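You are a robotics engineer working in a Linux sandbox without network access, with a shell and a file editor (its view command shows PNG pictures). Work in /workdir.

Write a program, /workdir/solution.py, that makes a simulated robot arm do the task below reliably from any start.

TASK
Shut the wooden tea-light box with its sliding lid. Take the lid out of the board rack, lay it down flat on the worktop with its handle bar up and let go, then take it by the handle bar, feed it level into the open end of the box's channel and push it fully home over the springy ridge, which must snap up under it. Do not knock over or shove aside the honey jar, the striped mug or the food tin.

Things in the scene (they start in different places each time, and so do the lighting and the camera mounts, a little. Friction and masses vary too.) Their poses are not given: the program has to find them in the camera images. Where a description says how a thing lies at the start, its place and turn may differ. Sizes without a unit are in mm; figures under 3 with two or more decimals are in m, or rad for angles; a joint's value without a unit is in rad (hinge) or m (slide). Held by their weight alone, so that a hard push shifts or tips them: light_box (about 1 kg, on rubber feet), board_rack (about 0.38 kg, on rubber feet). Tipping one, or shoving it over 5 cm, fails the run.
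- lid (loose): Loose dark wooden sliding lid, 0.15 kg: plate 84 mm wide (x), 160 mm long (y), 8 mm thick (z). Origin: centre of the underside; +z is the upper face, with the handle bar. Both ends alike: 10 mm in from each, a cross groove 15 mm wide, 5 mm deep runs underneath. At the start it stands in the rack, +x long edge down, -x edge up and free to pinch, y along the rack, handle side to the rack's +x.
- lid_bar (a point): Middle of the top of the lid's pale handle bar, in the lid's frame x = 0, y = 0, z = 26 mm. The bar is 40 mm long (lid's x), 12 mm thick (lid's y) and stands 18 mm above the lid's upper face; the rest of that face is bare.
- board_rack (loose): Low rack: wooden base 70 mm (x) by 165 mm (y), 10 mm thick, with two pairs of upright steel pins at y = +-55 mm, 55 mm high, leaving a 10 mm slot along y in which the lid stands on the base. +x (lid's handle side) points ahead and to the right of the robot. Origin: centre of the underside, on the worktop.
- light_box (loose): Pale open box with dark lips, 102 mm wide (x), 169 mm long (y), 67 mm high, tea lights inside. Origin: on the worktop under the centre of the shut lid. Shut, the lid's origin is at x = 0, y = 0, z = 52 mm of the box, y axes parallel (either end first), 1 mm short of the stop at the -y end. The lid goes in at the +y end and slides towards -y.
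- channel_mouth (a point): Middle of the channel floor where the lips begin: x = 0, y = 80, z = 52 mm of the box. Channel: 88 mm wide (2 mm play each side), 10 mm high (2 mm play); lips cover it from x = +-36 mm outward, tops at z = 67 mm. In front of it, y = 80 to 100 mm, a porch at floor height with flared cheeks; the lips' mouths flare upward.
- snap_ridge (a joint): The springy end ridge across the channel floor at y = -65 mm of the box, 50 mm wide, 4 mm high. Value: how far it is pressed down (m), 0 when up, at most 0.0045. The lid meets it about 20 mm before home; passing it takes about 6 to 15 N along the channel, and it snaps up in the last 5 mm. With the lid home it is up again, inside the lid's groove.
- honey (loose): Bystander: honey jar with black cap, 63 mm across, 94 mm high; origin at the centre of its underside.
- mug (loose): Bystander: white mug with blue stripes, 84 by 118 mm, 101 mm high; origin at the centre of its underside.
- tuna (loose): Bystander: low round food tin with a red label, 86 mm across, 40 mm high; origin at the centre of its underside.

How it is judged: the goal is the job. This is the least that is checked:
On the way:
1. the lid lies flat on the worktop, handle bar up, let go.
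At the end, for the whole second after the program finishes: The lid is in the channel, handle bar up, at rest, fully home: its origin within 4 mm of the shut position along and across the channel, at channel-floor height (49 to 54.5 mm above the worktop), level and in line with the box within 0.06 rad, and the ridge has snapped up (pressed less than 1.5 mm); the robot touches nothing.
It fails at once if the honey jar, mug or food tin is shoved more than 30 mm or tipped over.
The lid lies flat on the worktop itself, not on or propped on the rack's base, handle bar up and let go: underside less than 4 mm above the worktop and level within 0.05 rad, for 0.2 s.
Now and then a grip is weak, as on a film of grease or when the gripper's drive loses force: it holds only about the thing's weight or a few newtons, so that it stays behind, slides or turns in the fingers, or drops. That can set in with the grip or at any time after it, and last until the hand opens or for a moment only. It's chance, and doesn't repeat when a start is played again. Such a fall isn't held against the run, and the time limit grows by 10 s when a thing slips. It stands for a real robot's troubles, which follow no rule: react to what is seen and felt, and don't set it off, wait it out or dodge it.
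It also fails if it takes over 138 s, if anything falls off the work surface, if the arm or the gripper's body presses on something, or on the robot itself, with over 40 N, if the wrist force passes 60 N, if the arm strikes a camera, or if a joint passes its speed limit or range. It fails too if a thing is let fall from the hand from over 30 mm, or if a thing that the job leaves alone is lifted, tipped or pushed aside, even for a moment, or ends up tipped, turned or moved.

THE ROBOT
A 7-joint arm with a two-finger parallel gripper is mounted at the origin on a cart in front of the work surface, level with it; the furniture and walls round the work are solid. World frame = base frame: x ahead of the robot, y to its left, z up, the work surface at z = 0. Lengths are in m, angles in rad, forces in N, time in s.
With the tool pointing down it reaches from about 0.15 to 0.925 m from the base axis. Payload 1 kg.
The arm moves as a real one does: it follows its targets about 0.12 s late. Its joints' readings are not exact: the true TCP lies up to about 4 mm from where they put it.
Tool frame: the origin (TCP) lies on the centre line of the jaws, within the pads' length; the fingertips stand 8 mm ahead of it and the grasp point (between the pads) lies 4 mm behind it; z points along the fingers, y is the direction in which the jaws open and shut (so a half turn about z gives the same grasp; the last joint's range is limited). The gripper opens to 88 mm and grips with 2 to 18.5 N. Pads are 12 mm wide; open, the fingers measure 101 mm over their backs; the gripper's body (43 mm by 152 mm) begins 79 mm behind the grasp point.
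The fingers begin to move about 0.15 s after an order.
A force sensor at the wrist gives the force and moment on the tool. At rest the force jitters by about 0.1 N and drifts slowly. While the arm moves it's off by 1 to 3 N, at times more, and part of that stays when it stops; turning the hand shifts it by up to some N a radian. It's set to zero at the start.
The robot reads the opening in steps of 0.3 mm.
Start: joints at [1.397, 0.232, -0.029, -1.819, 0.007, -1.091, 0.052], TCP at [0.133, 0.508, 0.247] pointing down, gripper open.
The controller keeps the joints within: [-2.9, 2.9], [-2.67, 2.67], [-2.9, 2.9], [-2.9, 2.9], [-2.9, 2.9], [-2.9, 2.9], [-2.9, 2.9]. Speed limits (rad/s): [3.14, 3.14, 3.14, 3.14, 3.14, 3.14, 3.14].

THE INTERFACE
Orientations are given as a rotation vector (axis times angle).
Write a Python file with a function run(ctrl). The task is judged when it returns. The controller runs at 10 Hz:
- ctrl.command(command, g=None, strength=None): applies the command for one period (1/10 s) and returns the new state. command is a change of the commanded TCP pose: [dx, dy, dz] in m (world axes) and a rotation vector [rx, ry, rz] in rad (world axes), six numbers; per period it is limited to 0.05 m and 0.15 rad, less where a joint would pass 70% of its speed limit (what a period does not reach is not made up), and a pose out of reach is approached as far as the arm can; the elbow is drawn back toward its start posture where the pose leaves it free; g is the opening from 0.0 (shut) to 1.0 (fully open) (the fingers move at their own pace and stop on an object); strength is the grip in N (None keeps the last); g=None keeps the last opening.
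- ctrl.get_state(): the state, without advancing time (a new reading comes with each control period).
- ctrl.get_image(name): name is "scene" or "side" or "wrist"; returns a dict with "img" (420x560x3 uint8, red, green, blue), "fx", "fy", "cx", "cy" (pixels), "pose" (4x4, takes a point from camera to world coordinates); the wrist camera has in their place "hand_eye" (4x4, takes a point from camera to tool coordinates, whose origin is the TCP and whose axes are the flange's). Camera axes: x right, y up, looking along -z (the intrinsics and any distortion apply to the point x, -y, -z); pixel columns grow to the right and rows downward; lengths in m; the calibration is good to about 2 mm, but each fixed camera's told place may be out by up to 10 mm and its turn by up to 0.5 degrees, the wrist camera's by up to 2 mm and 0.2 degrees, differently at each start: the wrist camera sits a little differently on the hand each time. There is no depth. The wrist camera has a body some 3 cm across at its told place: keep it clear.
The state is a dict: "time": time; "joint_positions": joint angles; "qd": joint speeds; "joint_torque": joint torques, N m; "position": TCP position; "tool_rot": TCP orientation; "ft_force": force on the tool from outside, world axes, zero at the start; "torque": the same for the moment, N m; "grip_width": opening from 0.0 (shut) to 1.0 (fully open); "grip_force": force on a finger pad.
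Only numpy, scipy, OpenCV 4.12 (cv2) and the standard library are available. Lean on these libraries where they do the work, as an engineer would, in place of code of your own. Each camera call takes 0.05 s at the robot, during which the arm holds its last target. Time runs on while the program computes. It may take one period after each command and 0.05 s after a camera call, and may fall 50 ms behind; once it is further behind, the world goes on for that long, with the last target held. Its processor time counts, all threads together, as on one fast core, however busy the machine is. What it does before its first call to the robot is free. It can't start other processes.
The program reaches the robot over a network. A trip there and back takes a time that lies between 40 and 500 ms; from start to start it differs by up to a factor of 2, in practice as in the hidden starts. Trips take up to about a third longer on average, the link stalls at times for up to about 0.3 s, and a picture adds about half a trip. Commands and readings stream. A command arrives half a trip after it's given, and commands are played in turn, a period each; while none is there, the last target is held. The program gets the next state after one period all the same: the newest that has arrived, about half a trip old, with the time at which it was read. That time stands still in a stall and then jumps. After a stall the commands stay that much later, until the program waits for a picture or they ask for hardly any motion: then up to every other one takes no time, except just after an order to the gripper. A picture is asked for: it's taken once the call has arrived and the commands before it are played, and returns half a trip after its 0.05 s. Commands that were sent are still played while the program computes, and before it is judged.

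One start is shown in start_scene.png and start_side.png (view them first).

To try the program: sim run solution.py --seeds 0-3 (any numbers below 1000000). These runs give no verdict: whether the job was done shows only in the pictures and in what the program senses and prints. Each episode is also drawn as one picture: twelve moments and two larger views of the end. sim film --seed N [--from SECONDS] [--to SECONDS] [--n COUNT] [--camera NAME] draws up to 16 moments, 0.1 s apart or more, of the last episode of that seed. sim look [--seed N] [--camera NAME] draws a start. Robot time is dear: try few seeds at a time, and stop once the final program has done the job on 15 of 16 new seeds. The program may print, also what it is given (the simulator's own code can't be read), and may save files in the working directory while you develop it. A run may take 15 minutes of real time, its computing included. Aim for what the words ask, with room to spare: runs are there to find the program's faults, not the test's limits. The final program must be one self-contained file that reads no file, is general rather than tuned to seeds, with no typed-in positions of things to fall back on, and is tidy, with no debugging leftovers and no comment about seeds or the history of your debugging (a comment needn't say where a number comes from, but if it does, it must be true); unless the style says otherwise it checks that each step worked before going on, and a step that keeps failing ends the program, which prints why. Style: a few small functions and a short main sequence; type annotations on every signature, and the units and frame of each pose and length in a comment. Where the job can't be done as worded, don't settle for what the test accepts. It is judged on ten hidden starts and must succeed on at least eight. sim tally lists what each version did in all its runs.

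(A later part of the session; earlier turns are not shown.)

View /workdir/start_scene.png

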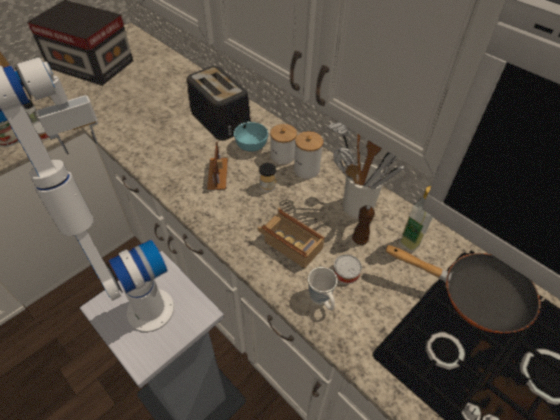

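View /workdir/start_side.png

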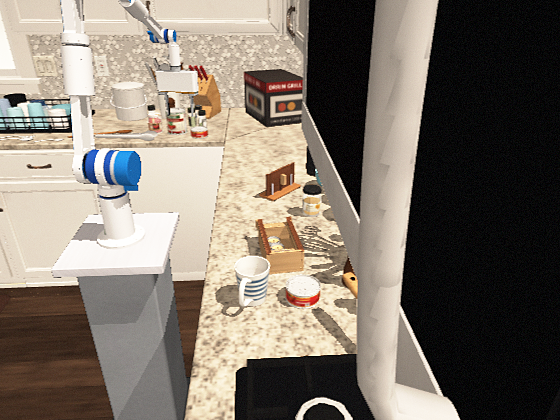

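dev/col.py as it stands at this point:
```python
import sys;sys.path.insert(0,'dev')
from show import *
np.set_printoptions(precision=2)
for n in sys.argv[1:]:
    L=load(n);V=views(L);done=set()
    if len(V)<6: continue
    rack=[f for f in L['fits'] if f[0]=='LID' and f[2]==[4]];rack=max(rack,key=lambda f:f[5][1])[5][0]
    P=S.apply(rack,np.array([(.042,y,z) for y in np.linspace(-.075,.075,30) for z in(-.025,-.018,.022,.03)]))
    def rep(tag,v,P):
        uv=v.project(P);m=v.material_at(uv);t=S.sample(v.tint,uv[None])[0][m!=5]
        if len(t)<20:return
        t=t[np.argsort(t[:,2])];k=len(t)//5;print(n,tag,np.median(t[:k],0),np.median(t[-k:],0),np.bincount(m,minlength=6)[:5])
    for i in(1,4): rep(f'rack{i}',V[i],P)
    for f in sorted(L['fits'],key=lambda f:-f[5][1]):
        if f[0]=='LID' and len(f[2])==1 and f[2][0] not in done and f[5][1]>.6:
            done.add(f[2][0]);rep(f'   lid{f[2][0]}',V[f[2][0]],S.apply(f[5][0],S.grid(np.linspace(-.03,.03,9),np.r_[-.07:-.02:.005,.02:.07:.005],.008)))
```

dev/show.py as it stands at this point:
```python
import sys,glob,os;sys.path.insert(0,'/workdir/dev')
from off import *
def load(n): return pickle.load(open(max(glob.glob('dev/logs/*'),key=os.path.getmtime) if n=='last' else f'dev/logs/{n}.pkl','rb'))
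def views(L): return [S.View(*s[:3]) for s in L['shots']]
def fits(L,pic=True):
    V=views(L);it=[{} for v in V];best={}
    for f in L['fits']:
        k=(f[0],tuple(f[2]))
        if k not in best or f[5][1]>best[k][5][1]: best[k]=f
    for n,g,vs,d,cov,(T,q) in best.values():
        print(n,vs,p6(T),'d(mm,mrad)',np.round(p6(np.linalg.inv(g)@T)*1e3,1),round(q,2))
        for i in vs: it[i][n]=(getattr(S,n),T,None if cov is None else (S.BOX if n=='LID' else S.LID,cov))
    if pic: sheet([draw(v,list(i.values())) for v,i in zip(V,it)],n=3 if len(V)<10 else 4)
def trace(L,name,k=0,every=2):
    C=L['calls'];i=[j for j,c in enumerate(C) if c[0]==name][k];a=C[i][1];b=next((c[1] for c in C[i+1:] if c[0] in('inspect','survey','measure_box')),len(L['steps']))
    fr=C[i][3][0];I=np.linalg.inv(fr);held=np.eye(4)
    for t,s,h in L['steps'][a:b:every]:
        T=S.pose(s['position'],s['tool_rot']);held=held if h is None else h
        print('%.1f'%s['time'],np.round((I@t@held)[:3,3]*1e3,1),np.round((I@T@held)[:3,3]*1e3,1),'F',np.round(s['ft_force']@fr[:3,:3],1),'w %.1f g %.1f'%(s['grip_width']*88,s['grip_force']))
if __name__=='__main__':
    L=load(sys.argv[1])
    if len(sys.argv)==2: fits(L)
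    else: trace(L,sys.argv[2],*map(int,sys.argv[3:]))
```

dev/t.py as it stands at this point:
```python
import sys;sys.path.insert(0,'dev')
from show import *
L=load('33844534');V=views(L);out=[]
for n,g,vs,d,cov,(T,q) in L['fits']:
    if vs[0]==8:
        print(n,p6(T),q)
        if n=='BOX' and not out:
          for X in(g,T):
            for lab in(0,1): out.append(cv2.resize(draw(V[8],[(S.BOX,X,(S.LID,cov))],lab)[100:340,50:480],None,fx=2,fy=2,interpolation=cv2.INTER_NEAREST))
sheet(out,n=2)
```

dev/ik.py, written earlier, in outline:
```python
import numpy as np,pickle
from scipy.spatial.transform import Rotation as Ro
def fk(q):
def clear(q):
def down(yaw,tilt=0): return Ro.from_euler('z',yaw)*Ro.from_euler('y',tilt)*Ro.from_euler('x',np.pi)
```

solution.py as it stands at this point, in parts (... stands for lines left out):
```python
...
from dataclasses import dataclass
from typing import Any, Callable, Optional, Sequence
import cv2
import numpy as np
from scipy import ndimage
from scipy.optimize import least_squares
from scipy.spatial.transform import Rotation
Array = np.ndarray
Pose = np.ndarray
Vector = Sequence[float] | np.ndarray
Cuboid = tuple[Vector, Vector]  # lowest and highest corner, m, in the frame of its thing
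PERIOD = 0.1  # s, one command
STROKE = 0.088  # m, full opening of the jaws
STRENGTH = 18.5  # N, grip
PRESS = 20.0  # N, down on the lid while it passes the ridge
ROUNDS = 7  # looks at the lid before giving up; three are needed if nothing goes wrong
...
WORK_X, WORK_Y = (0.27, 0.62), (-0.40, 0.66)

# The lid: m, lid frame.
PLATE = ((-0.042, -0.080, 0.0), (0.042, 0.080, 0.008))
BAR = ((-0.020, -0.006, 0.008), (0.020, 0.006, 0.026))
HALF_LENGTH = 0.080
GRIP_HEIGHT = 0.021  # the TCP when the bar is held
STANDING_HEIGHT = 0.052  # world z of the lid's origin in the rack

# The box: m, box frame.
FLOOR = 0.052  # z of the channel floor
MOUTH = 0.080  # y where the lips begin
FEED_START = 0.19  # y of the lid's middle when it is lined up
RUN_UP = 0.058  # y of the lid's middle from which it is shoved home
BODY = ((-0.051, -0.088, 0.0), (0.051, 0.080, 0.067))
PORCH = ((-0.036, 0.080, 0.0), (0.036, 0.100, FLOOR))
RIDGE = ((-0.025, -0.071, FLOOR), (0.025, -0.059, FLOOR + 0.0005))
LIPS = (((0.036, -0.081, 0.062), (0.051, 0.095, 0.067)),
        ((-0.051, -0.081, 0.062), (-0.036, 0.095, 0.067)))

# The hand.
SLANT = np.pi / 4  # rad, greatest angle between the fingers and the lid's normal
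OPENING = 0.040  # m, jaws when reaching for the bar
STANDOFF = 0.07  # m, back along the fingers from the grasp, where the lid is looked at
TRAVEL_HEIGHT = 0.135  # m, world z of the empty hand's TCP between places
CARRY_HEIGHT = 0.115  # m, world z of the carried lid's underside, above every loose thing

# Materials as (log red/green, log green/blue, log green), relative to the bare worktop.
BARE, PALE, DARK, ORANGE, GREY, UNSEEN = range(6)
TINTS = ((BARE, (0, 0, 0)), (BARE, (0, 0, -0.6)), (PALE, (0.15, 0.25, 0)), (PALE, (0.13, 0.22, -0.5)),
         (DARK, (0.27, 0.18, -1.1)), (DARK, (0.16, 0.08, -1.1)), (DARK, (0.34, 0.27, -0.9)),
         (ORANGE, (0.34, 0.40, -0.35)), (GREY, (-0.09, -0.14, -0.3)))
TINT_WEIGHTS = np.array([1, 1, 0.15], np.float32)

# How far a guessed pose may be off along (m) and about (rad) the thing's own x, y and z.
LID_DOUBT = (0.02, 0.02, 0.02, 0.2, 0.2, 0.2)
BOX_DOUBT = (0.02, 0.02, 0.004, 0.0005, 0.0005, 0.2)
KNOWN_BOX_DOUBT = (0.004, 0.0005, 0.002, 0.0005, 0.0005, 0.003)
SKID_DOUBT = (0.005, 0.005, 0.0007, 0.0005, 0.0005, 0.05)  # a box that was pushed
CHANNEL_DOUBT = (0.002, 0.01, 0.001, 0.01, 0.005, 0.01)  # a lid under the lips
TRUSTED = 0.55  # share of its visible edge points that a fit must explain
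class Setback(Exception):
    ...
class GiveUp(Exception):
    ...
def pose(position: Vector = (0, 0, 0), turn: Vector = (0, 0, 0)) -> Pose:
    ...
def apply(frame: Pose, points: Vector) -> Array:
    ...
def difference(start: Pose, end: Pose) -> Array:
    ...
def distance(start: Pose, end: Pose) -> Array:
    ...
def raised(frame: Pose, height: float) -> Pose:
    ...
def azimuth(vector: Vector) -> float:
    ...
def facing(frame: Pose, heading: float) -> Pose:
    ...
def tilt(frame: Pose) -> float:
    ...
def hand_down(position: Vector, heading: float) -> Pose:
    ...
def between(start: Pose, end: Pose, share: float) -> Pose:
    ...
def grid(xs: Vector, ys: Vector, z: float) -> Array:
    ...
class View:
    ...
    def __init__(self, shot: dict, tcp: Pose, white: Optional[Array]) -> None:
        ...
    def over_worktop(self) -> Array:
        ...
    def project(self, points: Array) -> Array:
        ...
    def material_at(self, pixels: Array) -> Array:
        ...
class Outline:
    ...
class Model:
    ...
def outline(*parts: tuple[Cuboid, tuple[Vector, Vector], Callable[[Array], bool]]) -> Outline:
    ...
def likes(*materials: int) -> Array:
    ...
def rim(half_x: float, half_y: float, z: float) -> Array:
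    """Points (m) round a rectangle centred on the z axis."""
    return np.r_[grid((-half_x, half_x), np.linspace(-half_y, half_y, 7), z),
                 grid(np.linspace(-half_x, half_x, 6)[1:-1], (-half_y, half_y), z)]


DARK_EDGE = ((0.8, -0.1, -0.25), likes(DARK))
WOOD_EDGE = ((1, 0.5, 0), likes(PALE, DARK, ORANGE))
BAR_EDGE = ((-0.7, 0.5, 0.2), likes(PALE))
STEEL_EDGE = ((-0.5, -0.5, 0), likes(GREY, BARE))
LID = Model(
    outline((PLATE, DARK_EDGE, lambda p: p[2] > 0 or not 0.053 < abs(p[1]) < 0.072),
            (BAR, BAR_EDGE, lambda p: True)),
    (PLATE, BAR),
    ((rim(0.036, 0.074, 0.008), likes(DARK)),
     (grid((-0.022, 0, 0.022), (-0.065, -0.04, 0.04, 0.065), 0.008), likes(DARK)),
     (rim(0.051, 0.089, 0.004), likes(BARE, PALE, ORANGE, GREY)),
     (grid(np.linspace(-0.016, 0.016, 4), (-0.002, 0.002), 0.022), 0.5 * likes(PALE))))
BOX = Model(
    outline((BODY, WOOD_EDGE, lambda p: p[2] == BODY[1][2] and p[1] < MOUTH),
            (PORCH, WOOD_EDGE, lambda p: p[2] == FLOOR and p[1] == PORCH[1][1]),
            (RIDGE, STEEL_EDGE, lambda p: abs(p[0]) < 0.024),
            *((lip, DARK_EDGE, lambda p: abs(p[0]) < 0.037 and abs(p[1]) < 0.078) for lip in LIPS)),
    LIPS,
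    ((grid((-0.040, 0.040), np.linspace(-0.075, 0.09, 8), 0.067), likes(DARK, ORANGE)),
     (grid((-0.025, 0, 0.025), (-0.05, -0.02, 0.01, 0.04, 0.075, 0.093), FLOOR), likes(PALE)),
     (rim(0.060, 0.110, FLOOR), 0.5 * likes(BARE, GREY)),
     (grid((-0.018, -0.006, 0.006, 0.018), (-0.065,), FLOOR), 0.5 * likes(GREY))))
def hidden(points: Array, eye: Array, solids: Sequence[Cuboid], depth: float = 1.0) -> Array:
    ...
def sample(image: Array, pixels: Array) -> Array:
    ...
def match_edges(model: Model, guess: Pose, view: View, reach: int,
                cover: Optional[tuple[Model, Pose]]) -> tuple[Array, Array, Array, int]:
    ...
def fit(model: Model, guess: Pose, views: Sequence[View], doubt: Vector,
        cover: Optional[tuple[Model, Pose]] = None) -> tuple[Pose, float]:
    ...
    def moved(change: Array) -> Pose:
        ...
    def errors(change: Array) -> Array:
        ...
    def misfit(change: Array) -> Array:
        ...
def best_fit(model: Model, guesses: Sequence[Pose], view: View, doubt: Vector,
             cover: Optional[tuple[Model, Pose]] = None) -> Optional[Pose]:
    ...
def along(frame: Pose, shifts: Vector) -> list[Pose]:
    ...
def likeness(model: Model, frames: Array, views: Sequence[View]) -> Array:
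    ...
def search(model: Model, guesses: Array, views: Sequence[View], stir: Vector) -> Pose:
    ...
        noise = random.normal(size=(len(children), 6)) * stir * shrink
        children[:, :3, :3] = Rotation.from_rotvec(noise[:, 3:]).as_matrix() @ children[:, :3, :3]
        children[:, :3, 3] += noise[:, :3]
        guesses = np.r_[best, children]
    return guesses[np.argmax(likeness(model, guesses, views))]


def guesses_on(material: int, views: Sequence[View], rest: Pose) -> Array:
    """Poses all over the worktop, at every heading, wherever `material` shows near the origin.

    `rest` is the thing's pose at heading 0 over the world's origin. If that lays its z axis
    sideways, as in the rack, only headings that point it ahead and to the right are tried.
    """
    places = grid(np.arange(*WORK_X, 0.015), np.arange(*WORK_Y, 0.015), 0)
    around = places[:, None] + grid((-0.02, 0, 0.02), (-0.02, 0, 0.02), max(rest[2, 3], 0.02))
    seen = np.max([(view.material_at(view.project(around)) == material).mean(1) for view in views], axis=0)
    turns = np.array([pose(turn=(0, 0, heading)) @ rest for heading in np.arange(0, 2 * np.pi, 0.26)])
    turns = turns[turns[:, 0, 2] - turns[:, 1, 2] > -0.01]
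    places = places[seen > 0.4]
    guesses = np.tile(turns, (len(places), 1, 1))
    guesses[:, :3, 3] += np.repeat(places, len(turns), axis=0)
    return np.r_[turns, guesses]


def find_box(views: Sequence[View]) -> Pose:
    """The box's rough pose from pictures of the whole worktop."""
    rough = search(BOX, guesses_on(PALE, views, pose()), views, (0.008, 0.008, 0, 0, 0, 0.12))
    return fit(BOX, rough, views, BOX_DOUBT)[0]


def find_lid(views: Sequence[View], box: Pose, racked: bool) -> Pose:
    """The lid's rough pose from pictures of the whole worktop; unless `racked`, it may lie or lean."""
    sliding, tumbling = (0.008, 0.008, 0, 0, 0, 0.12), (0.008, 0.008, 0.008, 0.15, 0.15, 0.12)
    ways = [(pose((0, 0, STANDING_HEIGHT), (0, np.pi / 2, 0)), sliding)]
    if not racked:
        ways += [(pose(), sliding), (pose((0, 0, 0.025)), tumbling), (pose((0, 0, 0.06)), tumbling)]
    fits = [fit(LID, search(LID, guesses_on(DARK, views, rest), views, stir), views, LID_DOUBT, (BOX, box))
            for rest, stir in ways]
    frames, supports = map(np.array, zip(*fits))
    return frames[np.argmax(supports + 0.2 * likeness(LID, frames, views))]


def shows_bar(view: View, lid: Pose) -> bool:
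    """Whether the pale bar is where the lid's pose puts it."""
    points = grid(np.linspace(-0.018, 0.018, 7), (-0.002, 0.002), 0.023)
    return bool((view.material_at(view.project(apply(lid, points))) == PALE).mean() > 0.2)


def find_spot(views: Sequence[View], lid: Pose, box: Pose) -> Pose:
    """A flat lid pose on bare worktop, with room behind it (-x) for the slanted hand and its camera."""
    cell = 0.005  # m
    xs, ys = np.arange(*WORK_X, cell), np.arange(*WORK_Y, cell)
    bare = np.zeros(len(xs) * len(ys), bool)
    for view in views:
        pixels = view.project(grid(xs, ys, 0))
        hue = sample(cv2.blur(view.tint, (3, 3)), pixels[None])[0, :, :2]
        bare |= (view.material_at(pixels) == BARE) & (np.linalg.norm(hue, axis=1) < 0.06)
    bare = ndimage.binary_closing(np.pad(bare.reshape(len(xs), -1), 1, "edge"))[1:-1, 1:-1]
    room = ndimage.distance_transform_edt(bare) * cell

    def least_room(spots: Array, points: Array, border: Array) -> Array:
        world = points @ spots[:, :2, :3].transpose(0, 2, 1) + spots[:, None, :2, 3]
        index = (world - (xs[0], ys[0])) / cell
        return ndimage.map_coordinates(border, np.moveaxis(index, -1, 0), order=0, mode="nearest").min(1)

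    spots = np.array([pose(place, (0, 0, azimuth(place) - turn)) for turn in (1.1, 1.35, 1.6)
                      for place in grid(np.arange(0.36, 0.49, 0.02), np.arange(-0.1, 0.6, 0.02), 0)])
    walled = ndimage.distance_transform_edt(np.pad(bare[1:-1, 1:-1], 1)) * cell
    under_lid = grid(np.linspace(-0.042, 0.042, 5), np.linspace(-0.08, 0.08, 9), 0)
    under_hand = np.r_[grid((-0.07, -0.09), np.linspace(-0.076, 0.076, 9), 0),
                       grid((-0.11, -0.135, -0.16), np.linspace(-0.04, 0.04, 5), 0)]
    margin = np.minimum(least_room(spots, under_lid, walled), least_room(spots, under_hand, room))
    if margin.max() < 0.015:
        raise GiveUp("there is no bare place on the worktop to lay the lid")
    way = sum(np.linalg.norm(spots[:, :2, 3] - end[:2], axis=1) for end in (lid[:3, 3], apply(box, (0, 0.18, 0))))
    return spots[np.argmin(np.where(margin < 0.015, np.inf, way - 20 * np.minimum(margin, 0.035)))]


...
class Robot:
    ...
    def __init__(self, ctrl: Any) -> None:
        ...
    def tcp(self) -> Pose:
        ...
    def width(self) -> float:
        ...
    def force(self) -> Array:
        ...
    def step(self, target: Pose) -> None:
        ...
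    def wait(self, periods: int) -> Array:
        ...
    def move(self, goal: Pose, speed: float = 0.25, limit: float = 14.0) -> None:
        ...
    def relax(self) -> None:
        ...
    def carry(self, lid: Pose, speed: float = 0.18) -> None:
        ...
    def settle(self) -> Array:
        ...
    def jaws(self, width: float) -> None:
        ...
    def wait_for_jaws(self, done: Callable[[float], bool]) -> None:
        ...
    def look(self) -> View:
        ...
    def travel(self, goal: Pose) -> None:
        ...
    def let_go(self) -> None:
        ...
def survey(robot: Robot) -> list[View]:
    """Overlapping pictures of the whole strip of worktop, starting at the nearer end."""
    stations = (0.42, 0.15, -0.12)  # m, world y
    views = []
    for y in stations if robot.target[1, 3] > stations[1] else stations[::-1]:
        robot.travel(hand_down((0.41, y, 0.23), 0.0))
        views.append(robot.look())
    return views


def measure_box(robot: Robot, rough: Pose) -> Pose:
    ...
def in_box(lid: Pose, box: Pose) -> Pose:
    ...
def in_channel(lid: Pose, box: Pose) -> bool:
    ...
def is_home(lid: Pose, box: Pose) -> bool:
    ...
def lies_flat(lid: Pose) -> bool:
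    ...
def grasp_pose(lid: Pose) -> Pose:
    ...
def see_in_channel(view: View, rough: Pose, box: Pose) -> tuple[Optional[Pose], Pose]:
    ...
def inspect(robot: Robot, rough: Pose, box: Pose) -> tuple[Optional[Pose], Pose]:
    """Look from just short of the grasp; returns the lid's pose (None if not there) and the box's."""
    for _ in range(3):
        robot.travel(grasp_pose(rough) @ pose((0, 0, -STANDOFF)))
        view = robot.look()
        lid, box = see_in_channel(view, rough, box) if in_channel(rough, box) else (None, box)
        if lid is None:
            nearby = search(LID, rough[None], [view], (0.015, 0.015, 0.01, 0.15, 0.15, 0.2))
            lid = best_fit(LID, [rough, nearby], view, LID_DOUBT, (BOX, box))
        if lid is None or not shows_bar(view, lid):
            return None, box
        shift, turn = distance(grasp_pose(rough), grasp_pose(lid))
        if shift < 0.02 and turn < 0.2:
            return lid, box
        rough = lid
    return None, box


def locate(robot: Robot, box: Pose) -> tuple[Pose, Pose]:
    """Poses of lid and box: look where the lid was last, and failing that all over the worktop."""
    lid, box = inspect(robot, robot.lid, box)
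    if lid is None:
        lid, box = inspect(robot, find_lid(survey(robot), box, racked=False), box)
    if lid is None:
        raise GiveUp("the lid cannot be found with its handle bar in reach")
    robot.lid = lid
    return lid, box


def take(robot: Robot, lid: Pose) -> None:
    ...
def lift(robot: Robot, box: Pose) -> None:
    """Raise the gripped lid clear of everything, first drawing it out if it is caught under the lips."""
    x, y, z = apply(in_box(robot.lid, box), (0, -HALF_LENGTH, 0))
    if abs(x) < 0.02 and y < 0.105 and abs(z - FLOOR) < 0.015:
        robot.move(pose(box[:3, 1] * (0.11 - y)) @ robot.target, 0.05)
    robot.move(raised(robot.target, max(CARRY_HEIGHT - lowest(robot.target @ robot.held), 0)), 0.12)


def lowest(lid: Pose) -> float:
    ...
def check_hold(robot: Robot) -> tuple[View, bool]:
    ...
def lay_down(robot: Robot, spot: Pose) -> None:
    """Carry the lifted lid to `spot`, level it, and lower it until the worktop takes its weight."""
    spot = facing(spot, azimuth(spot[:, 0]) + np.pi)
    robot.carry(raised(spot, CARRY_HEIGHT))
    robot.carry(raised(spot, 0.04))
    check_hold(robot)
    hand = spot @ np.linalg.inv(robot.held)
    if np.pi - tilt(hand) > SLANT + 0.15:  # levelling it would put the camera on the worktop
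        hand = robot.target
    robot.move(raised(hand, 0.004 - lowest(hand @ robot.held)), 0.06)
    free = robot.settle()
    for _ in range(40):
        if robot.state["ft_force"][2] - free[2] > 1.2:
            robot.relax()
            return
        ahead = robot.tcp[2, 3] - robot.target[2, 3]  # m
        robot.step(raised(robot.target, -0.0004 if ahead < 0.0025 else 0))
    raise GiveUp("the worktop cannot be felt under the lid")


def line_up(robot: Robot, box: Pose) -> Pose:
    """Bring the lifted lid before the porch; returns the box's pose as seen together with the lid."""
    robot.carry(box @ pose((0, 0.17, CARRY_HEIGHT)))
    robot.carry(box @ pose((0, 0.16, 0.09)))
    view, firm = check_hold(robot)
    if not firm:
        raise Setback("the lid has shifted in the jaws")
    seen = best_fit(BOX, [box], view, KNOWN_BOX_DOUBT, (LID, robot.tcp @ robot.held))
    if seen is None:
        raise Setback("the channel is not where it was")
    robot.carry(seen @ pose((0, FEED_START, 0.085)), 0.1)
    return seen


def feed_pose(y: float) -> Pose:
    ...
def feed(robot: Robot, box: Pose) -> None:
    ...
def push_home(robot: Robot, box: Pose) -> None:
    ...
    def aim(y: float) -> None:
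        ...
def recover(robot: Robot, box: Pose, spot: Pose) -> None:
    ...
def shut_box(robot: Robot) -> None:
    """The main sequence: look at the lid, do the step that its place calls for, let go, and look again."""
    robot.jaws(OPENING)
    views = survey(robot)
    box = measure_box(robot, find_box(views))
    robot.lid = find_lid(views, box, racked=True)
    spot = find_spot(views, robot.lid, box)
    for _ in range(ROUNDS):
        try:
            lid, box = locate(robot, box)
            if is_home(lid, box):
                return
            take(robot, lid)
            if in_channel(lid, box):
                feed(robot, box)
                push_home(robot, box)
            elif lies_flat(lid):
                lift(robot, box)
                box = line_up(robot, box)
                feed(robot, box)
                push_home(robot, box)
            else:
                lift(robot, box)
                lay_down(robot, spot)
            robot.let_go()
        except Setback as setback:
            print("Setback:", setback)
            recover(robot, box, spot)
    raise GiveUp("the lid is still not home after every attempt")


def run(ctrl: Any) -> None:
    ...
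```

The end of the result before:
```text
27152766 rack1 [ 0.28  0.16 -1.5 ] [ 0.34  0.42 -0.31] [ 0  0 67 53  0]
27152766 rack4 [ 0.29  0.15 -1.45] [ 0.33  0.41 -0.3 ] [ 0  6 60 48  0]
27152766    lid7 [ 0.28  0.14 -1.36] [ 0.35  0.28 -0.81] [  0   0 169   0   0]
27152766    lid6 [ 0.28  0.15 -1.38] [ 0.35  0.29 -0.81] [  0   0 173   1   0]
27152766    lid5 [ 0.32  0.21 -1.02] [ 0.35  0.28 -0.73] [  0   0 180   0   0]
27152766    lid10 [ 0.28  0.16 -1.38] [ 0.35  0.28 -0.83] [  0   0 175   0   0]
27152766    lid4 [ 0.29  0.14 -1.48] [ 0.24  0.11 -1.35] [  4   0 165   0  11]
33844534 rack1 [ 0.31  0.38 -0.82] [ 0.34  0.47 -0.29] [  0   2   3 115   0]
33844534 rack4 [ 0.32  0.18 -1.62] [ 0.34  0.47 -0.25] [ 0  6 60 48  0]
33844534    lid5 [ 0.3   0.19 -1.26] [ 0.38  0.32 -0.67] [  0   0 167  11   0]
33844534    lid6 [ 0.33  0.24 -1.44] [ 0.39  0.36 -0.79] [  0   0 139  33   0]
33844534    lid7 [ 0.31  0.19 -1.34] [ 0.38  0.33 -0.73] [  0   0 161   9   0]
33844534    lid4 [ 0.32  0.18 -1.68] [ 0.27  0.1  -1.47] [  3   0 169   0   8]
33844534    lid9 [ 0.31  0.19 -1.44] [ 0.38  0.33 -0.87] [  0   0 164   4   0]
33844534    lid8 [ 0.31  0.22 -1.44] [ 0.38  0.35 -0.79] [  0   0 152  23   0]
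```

```bash
cd /workdir; python3 - <<'E'
s=open('solution.py').read()
s=s.replace('''(DARK, (0.34, 0.27, -0.9)),
         (ORANGE, (0.34, 0.40, -0.35)), (GREY''','''(DARK, (0.37, 0.31, -0.8)),
         (ORANGE, (0.34, 0.44, -0.3)), (ORANGE, (0.31, 0.39, -0.75)), (GREY''')
open('solution.py','w').write(s)
E
python3 dev/col.py 27152766 33844534
cat > dev/t.py <<'E'
import sys;sys.path.insert(0,'dev')
from show import *
for n,i in(('33844534',8),('67618275',8),('27152766',10),('00515125',8)):
    L=load(n);V=views(L);f=[f for f in L['fits'] if f[0]=='BOX' and f[2]==[7]][0];box=f[5][0]
    lid,b=S.see_in_channel(V[i],box@S.pose((0,0,.052)),box);print(p6(np.linalg.inv(box)@b),p6(S.in_box(lid,b)),S.shows_bar(V[i],lid),S.is_home(lid,b))
E
python3 dev/t.py; python3 dev/mk.py; sim run dev/w.py --seeds 1-3 | cut -c1-400
```

```text
27152766 rack1 [ 0.28  0.16 -1.5 ] [ 0.34  0.42 -0.31] [ 0  0 64 56  0]
27152766 rack4 [ 0.29  0.15 -1.45] [ 0.33  0.41 -0.3 ] [ 0  6 56 52  0]
27152766    lid7 [ 0.28  0.14 -1.36] [ 0.35  0.28 -0.81] [  0   0 169   0   0]
27152766    lid6 [ 0.28  0.15 -1.38] [ 0.35  0.29 -0.81] [  0   0 174   0   0]
27152766    lid5 [ 0.32  0.21 -1.02] [ 0.35  0.28 -0.73] [  0   0 180   0   0]
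27152766    lid10 [ 0.28  0.16 -1.38] [ 0.35  0.28 -0.83] [  0   0 175   0   0]
27152766    lid4 [ 0.29  0.14 -1.48] [ 0.24  0.11 -1.35] [  4   0 165   0  11]
33844534 rack1 [ 0.31  0.38 -0.82] [ 0.34  0.47 -0.29] [  0   2   1 117   0]
33844534 rack4 [ 0.32  0.18 -1.62] [ 0.34  0.47 -0.25] [ 0  6 53 55  0]
33844534    lid5 [ 0.3   0.19 -1.26] [ 0.38  0.32 -0.67] [  0   0 177   1   0]
33844534    lid6 [ 0.33  0.24 -1.44] [ 0.39  0.36 -0.79] [  0   0 165   7   0]
33844534    lid7 [ 0.31  0.19 -1.34] [ 0.38  0.33 -0.73] [  0   0 170   0   0]
33844534    lid4 [ 0.32  0.18 -1.68] [ 0.27  0.1  -1.47] [  3   0 169   0   8]
33844534    lid9 [ 0.31  0.19 -1.44] [ 0.38  0.33 -0.87] [  0   0 168   0   0]
33844534    lid8 [ 0.31  0.22 -1.44] [ 0.38  0.35 -0.79] [  0   0 171   4   0]
[ 0.0028  0.0001 -0.0003 -0.     -0.      0.0021] [ 0.0012 -0.0017  0.0535  0.0002  0.0003 -0.0008] True True
[ 0.0044 -0.0143 -0.0003  0.     -0.      0.0028] [ 0.001   0.0159  0.0526 -0.002   0.      0.001 ] True False
[ 0.0022  0.0002  0.0001  0.      0.     -0.0007] [-0.0017 -0.0011  0.0519  0.0065  0.0003 -0.0001] True True
[ 0.0013 -0.0183  0.0002  0.     -0.     -0.0017] [-0.0014  0.0173  0.0526 -0.0029 -0.0004  0.001 ] True False
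seed 1: ran (75.02 s, 1.02 s of it while the program computed)
  peaks (forces smoothed over 0.04 s; joint_speed as a share of its limit): {'wrist_N': 23.18, 'joint_speed': 0.51}
  printed:
      lid [478.4 201.9  52.7] tilt 1.581 in box [   52.6   346.7    52.7  1322.6 -1142.8  1304.8] box [ 466.4 -148.5    0. ]
      lid [440.8 342.   -0.1] tilt 0.004 in box [   31.6   490.2    -0.1     3.8    -1.3 -1067.5] box [ 466.4 -148.5    0. ]
      lid [ 466.4 -150.1   53.8] tilt 0.001 in box [-1.2 -1.3 53.2 -1.4 -0.1  2.2] box [ 467.4 -148.6    0.6]
    The lid is home.
    log 76523381 survey@0 measure_box@12 inspect@16 take@22 lift@25 lay_down@26 inspect@38 take@46 lift@51 line_up@52 feed@57 push_home@64 inspect@71
seed 2: ran (74.9 s, 1.07 s of it while the program computed)
  peaks (forces smoothed over 0.04 s; joint_speed as a share of its limit): {'wrist_N': 23.61, 'joint_speed': 0.48}
  printed:
      lid [504.1 403.   52. ] tilt 1.582 in box [ -42.9  530.7   52.8 1929.6 -525.  1905.6] box [ 461.5 -127.7   -0.8]
      lid [437.2 180.8  -0.2] tilt 0.004 in box [ -73.4  300.7    0.6    0.7   -4.3 -812.5] box [ 461.5 -127.7   -0.8]
      lid [ 460.9 -128.7   52. ] tilt 0.001 in box [-1.1 -0.9 52.4  1.3  0.  -0.6] box [ 462.1 -128.    -0.4]
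    The lid is home.
    log 73333834 survey@0 measure_box@12 inspect@16 take@23 lift@27 lay_down@28 inspect@39 take@47 lift@52 line_up@53 feed@58 push_home@64 inspect@71
seed 3: stopped at 20.73 s: the arm or the gripper's body pressed on something with over 40 N (arm wrist1 on crock_c0) (20.73 s, 0.42 s of it while the program computed)
  peaks (forces smoothed over 0.04 s; joint_speed as a share of its limit): {'wrist_N': 2.62, 'joint_speed': 0.49}
seed 1 drawn, picture: /workdir/pics/film_12_1.png
seed 2 drawn, picture: /workdir/pics/film_12_2.png
seed 3 drawn, picture: /workdir/pics/film_12_3.png
3 run
```

```bash
cd /workdir; sim film --seed 3 --from 16 --to 20.7 --n 12 --camera scene
```

View /workdir/pics/film_12_3.png

```text
picture: /workdir/pics/part_0_3.png
```

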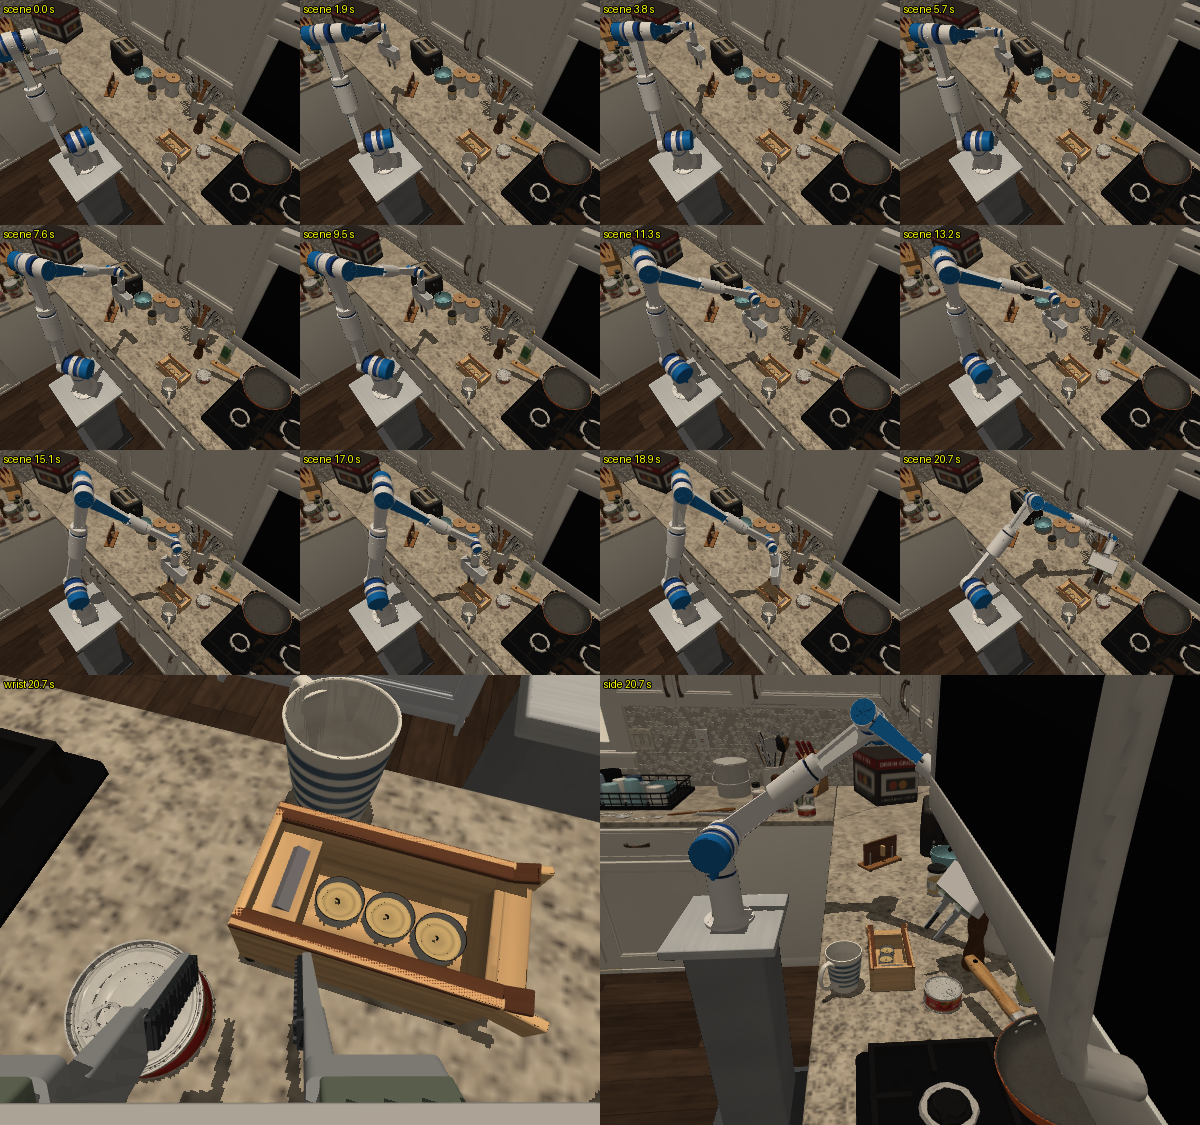

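```bash
cd /workdir; python3 - <<'E'
s=open('solution.py').read()
a="robot.travel(hand_down((0.41, y, 0.23), 0.0))"
assert a in s
s=s.replace(a,"robot.travel(hand_down((0.42, y, 0.23), 0.0) @ pose(turn=(0, 0.1, 0)))")
open('solution.py','w').write(s)
E
cat > dev/x3.py <<'E'
def shut_box(robot):
    robot.jaws(OPENING); survey(robot)
E
python3 dev/mk.py dev/x3.py; for s in 3 7 9 11 20 21 24 25 30 37; do sim run dev/w.py --seeds $s | grep -o 'log [0-9]*' | cut -c5- ; done > dev/surveys.txt; cat dev/surveys.txt
cat > dev/sv.py <<'E'
import sys;sys.path.insert(0,'dev')
from show import *
out=[]
for n in open('dev/surveys.txt').read().split()+sys.argv[1:]:
    L=load(n);V=views(L)[:3];box=S.find_box(V);lid=S.find_lid(V,box,True);l2=S.find_lid(V,box,False)
    try: spot=S.find_spot(V,lid,box)
    except S.GiveUp: spot=np.eye(4)
    print(n,p6(box)[[0,1,5]],lid[:3,3],'%.2f'%(S.azimuth(lid[:,2])-S.azimuth(lid[:,3])),'tilt %.2f'%S.tilt(lid),'sup %.2f'%S.fit(S.LID,lid,V,S.LID_DOUBT)[1],'free',S.distance(lid,l2),'spot',p6(spot)[[0,1,5]])
    out+=[cv2.resize(draw(v,[(S.BOX,box,None),(S.LID,lid,None),(S.LID,spot,None)]),None,fx=.6,fy=.6,interpolation=cv2.INTER_AREA) for v in V]
sheet(out,n=6)
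E
python3 dev/sv.py
```

View /workdir/dev/m.png

```text
24822602
42138630
65184589
85468613
04081770
22481097
40310679
61099244
82718396
99175348
24822602 [ 0.4505 -0.266  -0.0027] [0.4637 0.4024 0.054 ] -1.62 tilt 1.56 sup 0.65 free [0. 0.] spot [ 0.46    0.16   -0.7653]
42138630 [ 0.4802 -0.0164 -0.1107] [0.3875 0.2685 0.0475] -1.26 tilt 1.58 sup 0.70 free [0. 0.] spot [ 0.48    0.54   -0.7558]
65184589 [ 0.5193 -0.1087  0.0616] [0.4037 0.2897 0.0508] -1.77 tilt 1.58 sup 0.58 free [0. 0.] spot [ 0.48    0.06   -1.2256]
85468613 [ 0.4493 -0.0519 -0.1626] [0.3901 0.3938 0.0497] -1.58 tilt 1.57 sup 0.63 free [0. 0.] spot [ 0.48    0.16   -0.7782]
04081770 [ 0.4728 -0.2218 -0.0251] [0.3742 0.3527 0.0482] -1.48 tilt 1.58 sup 0.46 free [0. 0.] spot [ 0.46    0.02   -1.0565]
22481097 [ 0.5053 -0.1617 -0.1615] [0.5011 0.2925 0.0524] -1.94 tilt 1.57 sup 0.69 free [0. 0.] spot [ 0.48    0.04   -1.0169]
40310679 [ 0.411  -0.2307 -0.0255] [0.3656 0.4214 0.0522] -1.98 tilt 1.58 sup 0.85 free [0. 0.] spot [ 0.4     0.06   -1.4511]
61099244 [ 0.5221 -0.1809 -0.1662] [0.5083 0.3923 0.0477] -1.35 tilt 1.58 sup 0.80 free [0. 0.] spot [ 0.48    0.16   -0.7782]
82718396 [ 0.5419 -0.0611  0.0011] [ 0.4905 -0.0304  0.0359] -0.08 tilt 1.44 sup 0.36 free [0.4728 1.9239] spot [ 0.48    0.1    -1.1446]
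99175348 [ 0.4223 -0.2209  0.0368] [0.3892 0.2248 0.05  ] -1.81 tilt 1.57 sup 0.74 free [0. 0.] spot [ 0.42   -0.02   -1.1476]
```

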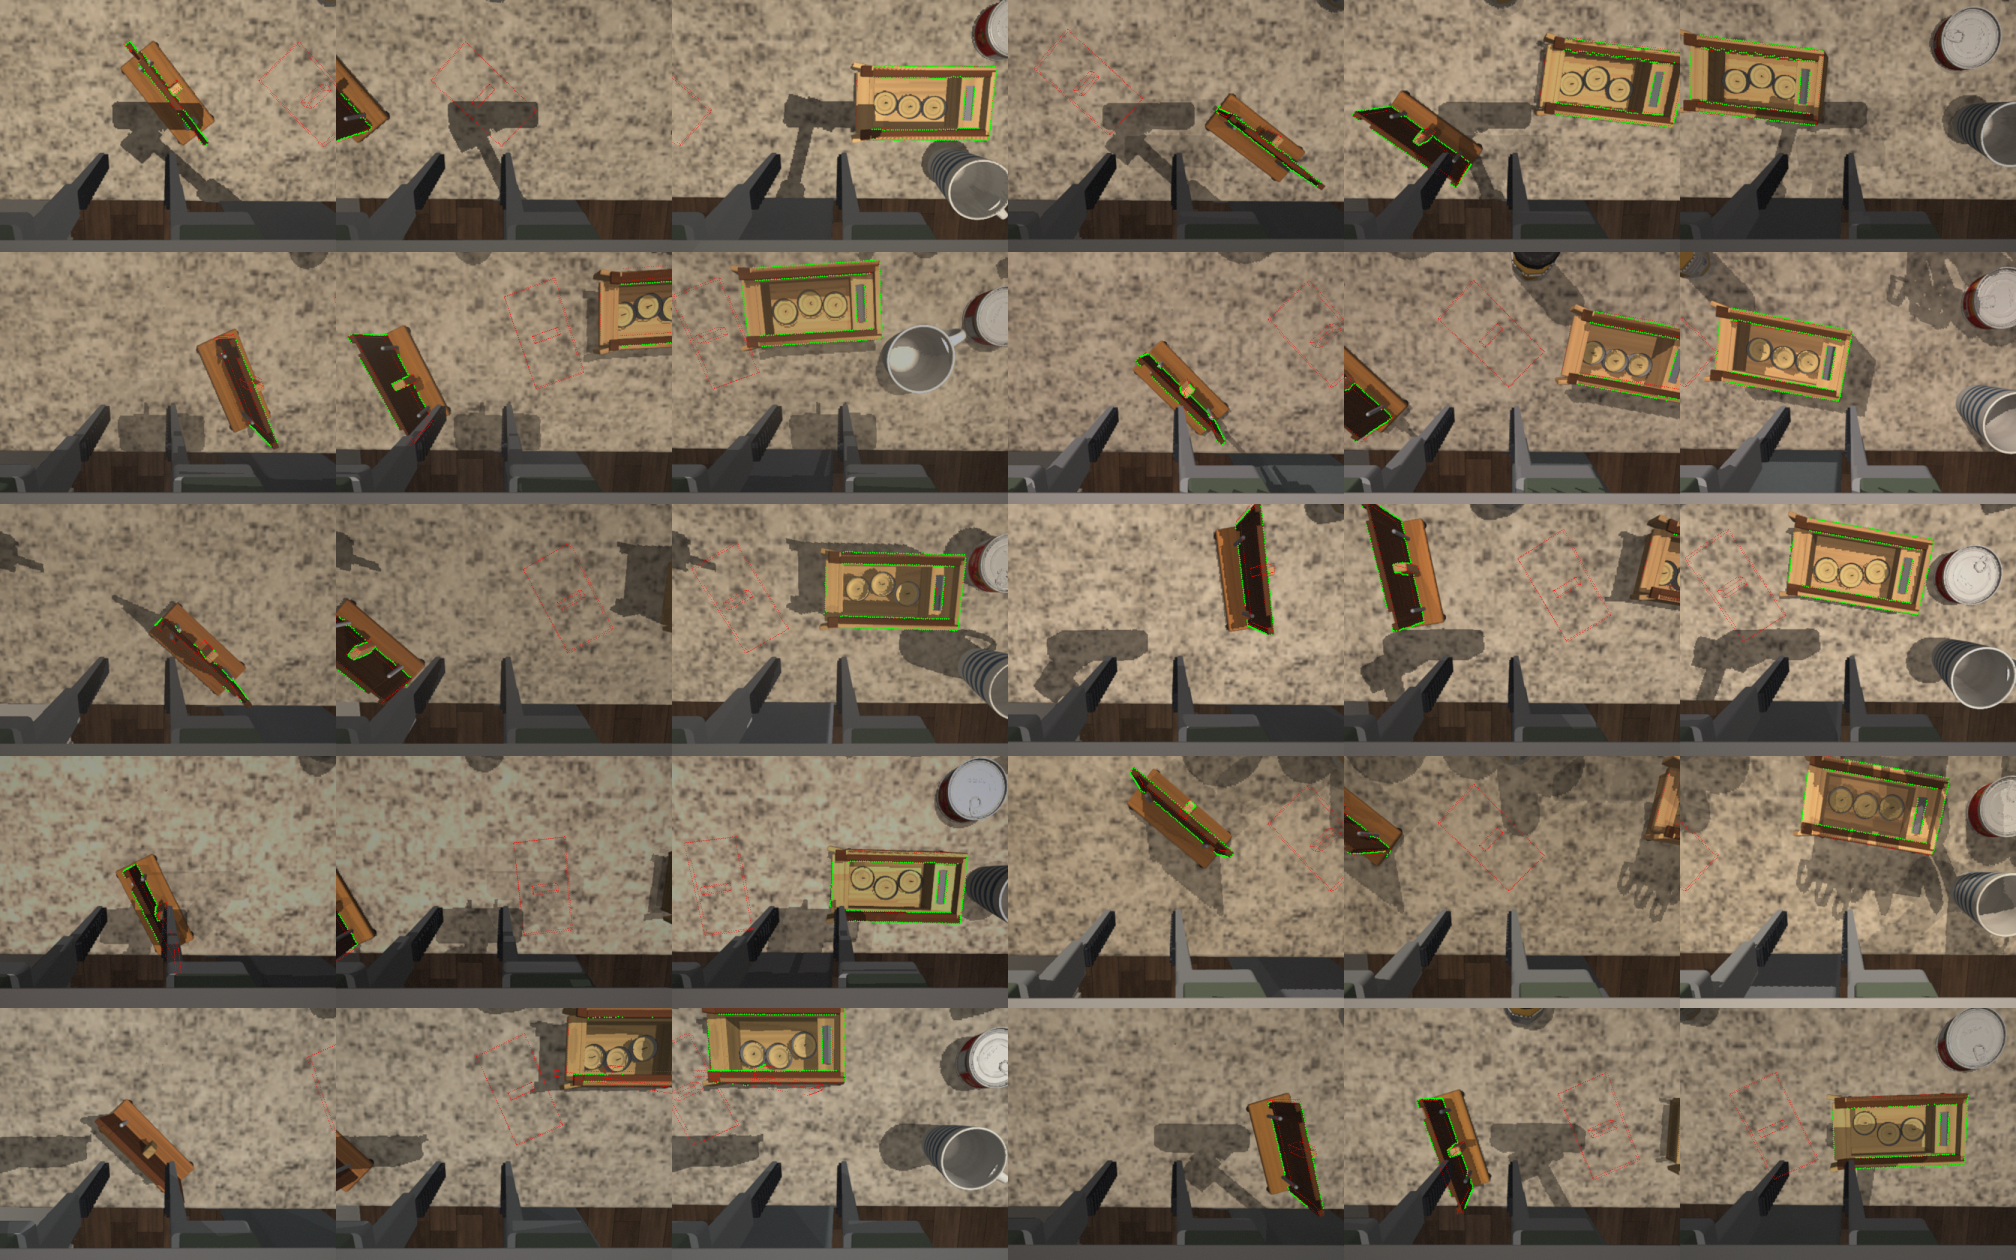

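```bash
cd /workdir; python3 - <<'E'
s=open('solution.py').read()
def rep(a,b):
    global s
    assert s.count(a)==1,a
    s=s.replace(a,b)
def span(a,b,new):
    global s
    i=s.index(a);j=s.index(b,i) if b else len(s)
    s=s[:i]+new+s[j:]
rep('''STANDING_HEIGHT = 0.052  # world z of the lid's origin in the rack
''','')
rep('''BOX = Model(''','''STANDING = pose((-0.004, 0, 0.052), (0, np.pi / 2, 0))  # the lid's pose in the rack's frame
RACK = Model(  # with the lid in it, which may hide part of the base; scores are in the materials' order
    LID.outline, LID.solids,
    ((grid((-0.028, -0.018, 0.018, 0.028), np.linspace(-0.075, 0.075, 6), 0.01), np.array([-2, -1, 1, 2, -1, 0])),
     (rim(0.044, 0.092, 0.01), np.array([1, -1, 0, -1, 0, 0])),
     (apply(STANDING, grid((-0.036, -0.015, 0.015), np.linspace(-0.074, 0.074, 6), 0.005)), likes(DARK)),
     (apply(STANDING, LID.probes[-1][0]), LID.probes[-1][1])))
BOX = Model(''')
span('def guesses_on','def find_box','''def guesses_on(material: int, views: Sequence[View], height: float) -> Array:
    """Level poses at `height` (m, world z) and every heading, wherever `material` shows nearby."""
    places = grid(np.arange(*WORK_X, 0.015), np.arange(*WORK_Y, 0.015), height)
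    around = places[:, None] + grid((-0.025, 0, 0.025), (-0.025, 0, 0.025), 0.01)
    seen = np.max([(view.material_at(view.project(around)) == material).mean(1) for view in views], axis=0)
    places = places[np.argsort(-seen)[:200]]
    turns = np.array([pose(turn=(0, 0, heading)) for heading in np.arange(0, 2 * np.pi, 0.26)])
    guesses = np.tile(turns, (len(places), 1, 1))
    guesses[:, :3, 3] = np.repeat(places, len(turns), axis=0)
    return guesses


''')
rep("guesses_on(PALE, views, pose()), views, (0.008, 0.008, 0, 0, 0, 0.12))","guesses_on(PALE, views, 0.0), views, SLIDING)")
span('def find_lid','def shows_bar','''def find_racked_lid(views: Sequence[View]) -> Pose:
    """The standing lid's rough pose, with its handle side ahead and to the right."""
    racks = guesses_on(ORANGE, views, 0.0)
    rack = search(RACK, racks[racks[:, 0, 0] > racks[:, 1, 0]], views, SLIDING)
    return fit(LID, rack @ STANDING, views, (0.003, 0.01, 0.01, 0.1, 0.02, 0.01))[0]


def find_lid(views: Sequence[View], box: Pose) -> Pose:
    """The lid's rough pose, standing, lying or leaning, from pictures of the whole worktop."""
    guesses = [search(LID, guesses_on(DARK, views, height), views, stir)
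               for height, stir in ((0.0, SLIDING), (0.025, TUMBLING), (0.06, TUMBLING))]
    fits = [fit(LID, guess, views, LID_DOUBT, (BOX, box)) for guess in (*guesses, find_racked_lid(views))]
    frames, supports = map(np.array, zip(*fits))
    return frames[np.argmax(supports + 0.2 * likeness(LID, frames, views))]


''')
rep('''TRUSTED = ''','''SLIDING, TUMBLING = (0.008, 0.008, 0, 0, 0, 0.12), (0.01, 0.01, 0.008, 0.15, 0.15, 0.15)  # scatter of a search
TRUSTED = ''')
rep("(0.015, 0.015, 0.01, 0.15, 0.15, 0.2))","TUMBLING)")
rep("find_lid(survey(robot), box, racked=False)","find_lid(survey(robot), box)")
rep("find_lid(views, box, racked=True)","find_racked_lid(views)")
span('TRAVEL_HEIGHT =','\n# Materials','''TRAVEL_HEIGHT = 0.142  # m, world z of the TCP between places, which clears every loose thing
WRIST = (0, 0, -0.28)  # m, tool frame
WRIST_X = 0.72  # m, world: further ahead the wrist would come among the cabinets and utensils
''')
rep('''    robot.move(raised(robot.target, max(CARRY_HEIGHT - lowest(robot.target @ robot.held), 0)), 0.12)''','''    robot.move(raised(robot.target, TRAVEL_HEIGHT - robot.target[2, 3]), 0.12)''')
rep("raised(spot, CARRY_HEIGHT)","raised(spot, TRAVEL_HEIGHT - GRIP_HEIGHT)")
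rep("0.17, CARRY_HEIGHT)","0.17, TRAVEL_HEIGHT - GRIP_HEIGHT)")
rep('''        robot.travel(grasp_pose(rough) @ pose((0, 0, -STANDOFF)))
''','''        standoff = grasp_pose(rough) @ pose((0, 0, -STANDOFF))
        if apply(standoff, WRIST)[0] > WRIST_X:
            break
        robot.travel(standoff)
''')
rep("np.arange(0.36, 0.49, 0.02)","np.arange(0.36, 0.47, 0.02)")
open('solution.py','w').write(s)
E
sed -i 's/S.find_lid(V,box,True)/S.find_racked_lid(V)/; s/S.find_lid(V,box,False)/S.find_lid(V,box)/' dev/sv.py; python3 dev/sv.py 76523381 73333834 33844534 27152766
cat > dev/t.py <<'E'
import sys;sys.path.insert(0,'dev');sys.path.insert(0,'.')
from ik import *
import solution as S
def path(q,T0,T1):
    Q=[q]
    for t in np.linspace(0,1,7)[1:]:
        T=S.between(T0,T1,t);Q+=list(go(Q[-1],T[:3,3],Ro.from_matrix(T[:3,:3]),.015))
    return np.array(Q)
for x,y,rel in[(.52,.2,-1.2),(.51,.3,-1.2),(.51,.4,-1.2),(.45,.18,-2.0),(.36,.42,-2.),(.39,.2,-2)]:
    lid=S.pose((x,y,0),(0,0,np.arctan2(y,x)+rel))@S.STANDING;g=S.grasp_pose(lid);so=g@S.pose((0,0,-.07));T=S.hand_down((.48,-.1,.16),0);q=go(q0,T[:3,3],down(0))[-1]
    print(x,y,rel,'wrist',S.apply(so,S.WRIST))
    for G in(S.raised(so,.142-so[2,3]),so,g,S.raised(g,.09)):
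        Q=path(q,T,G);q=Q[-1];T=G;print('   clr %.3f'%min(map(clear,Q)),q)
E
python3 dev/t.py
```

```text
24822602 [ 0.4505 -0.266  -0.0028] [0.4603 0.3998 0.0519] -1.62 tilt 1.57 sup 0.58 free [0.3916 2.27  ] spot [ 0.46    0.16   -0.7653]
42138630 [ 0.4802 -0.0164 -0.1107] [0.3874 0.2684 0.0476] -1.26 tilt 1.58 sup 0.71 free [0.0002 0.0072] spot [0. 0. 0.]
65184589 [ 0.5192 -0.1087  0.0618] [0.4036 0.2897 0.0509] -1.77 tilt 1.58 sup 0.58 free [0.0001 0.0041] spot [ 0.44    0.04   -1.0093]
85468613 [ 0.4493 -0.0519 -0.1625] [0.389  0.3933 0.0476] -1.58 tilt 1.57 sup 0.63 free [0.0003 0.0015] spot [ 0.46    0.14   -1.3046]
04081770 [ 0.4728 -0.2218 -0.0251] [0.3741 0.3521 0.0494] -1.49 tilt 1.58 sup 0.46 free [0.0014 0.0341] spot [ 0.46    0.02   -1.0565]
22481097 [ 0.5053 -0.1617 -0.1615] [0.5011 0.2925 0.0524] -1.94 tilt 1.57 sup 0.69 free [0.     0.0004] spot [ 0.46    0.06   -0.9703]
40310679 [ 0.411  -0.2307 -0.0255] [0.3656 0.4214 0.0522] -1.98 tilt 1.58 sup 0.85 free [0.0001 0.0009] spot [ 0.4     0.06   -1.4511]
61099244 [ 0.5221 -0.1809 -0.1661] [0.5082 0.3922 0.0481] -1.35 tilt 1.58 sup 0.80 free [0.0004 0.004 ] spot [ 0.46   0.18  -0.727]
82718396 [ 0.5419 -0.0611  0.0013] [0.3826 0.4379 0.0515] -1.65 tilt 1.55 sup 0.62 free [0.0005 0.022 ] spot [ 0.46   0.18  -0.727]
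99175348 [ 0.4223 -0.2209  0.0367] [0.3895 0.2249 0.0499] -1.81 tilt 1.57 sup 0.74 free [0.0003 0.0095] spot [ 0.42   -0.02   -1.1476]
76523381 [ 0.466  -0.1486  0.1168] [0.4761 0.2051 0.0575] -1.72 tilt 1.52 sup 0.37 free [0.0007 0.0212] spot [ 0.44    0.34   -0.9421]
73333834 [ 0.4619 -0.1282 -0.1517] [0.5024 0.4005 0.0469] -1.38 tilt 1.57 sup 0.62 free [0.0012 0.0599] spot [ 0.44    0.18   -0.9617]
33844534 [ 0.4742 -0.0706  0.1285] [0.4835 0.195  0.0511] -1.76 tilt 1.58 sup 0.68 free [0.0001 0.0034] spot [ 0.44    0.34   -0.9421]
27152766 [ 0.4384 -0.2036 -0.1838] [0.4651 0.2928 0.0497] -1.45 tilt 1.57 sup 0.59 free [0.0001 0.0008] spot [ 0.46    0.02   -1.5565]
0.52 0.2 -1.2 wrist [0.7 0.  0.3]
   clr 0.030 [-0.1   0.69  0.22 -1.53  0.47 -1.46 -2.38]
   clr 0.030 [-0.18  0.73  0.33 -1.56  0.41 -1.38 -2.36]
   clr 0.051 [-0.17  0.76  0.4  -1.67  0.4  -1.23 -2.35]
   clr 0.045 [-0.1   0.64  0.28 -1.63  0.48 -1.39 -2.35]
0.51 0.3 -1.2 wrist [0.72 0.14 0.3 ]
   clr 0.023 [ 0.03  0.73  0.31 -1.45  0.42 -1.48 -2.31]
   clr 0.023 [-0.05  0.78  0.44 -1.48  0.35 -1.4  -2.28]
   clr 0.043 [-0.05  0.81  0.49 -1.6   0.33 -1.25 -2.27]
   clr 0.038 [ 0.01  0.68  0.4  -1.55  0.42 -1.39 -2.26]
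0.51 0.4 -1.2 wrist [0.74 0.27 0.3 ]
   clr 0.021 [ 0.14  0.82  0.42 -1.29  0.35 -1.52 -2.2 ]
   clr 0.021 [ 0.07  0.87  0.53 -1.33  0.27 -1.45 -2.17]
   clr 0.042 [ 0.08  0.89  0.57 -1.45  0.25 -1.3  -2.17]
   clr 0.034 [ 0.12  0.77  0.52 -1.41  0.34 -1.43 -2.15]
0.45 0.18 -2.0 wrist [ 0.44 -0.08  0.3 ]
   clr 0.121 [ 0.05  0.4  -0.24 -2.08  1.02 -1.11 -2.4 ]
   clr 0.200 [-0.01  0.47 -0.18 -2.11  1.06 -1.05 -2.49]
   clr 0.217 [ 0.05  0.56 -0.12 -2.13  1.2  -0.94 -2.57]
   clr 0.198 [ 0.14  0.39 -0.22 -2.09  1.08 -1.05 -2.35]
0.36 0.42 -2.0 wrist [0.47 0.18 0.3 ]
   clr 0.121 [ 0.39  0.44  0.   -1.98  0.97 -1.03 -2.26]
   clr 0.173 [ 0.31  0.5   0.11 -2.01  0.97 -0.95 -2.31]
   clr 0.191 [ 0.3   0.58  0.25 -2.03  1.03 -0.79 -2.35]
   clr 0.189 [ 0.43  0.43  0.09 -1.99  0.99 -0.95 -2.2 ]
0.39 0.2 -2 wrist [ 0.4  -0.06  0.3 ]
   clr 0.121 [ 0.12  0.36 -0.28 -2.16  1.01 -1.12 -2.46]
   clr 0.230 [ 0.05  0.43 -0.21 -2.19  1.05 -1.05 -2.56]
   clr 0.246 [ 0.11  0.53 -0.15 -2.22  1.2  -0.94 -2.65]
   clr 0.232 [ 0.22  0.34 -0.26 -2.18  1.07 -1.05 -2.41]
```

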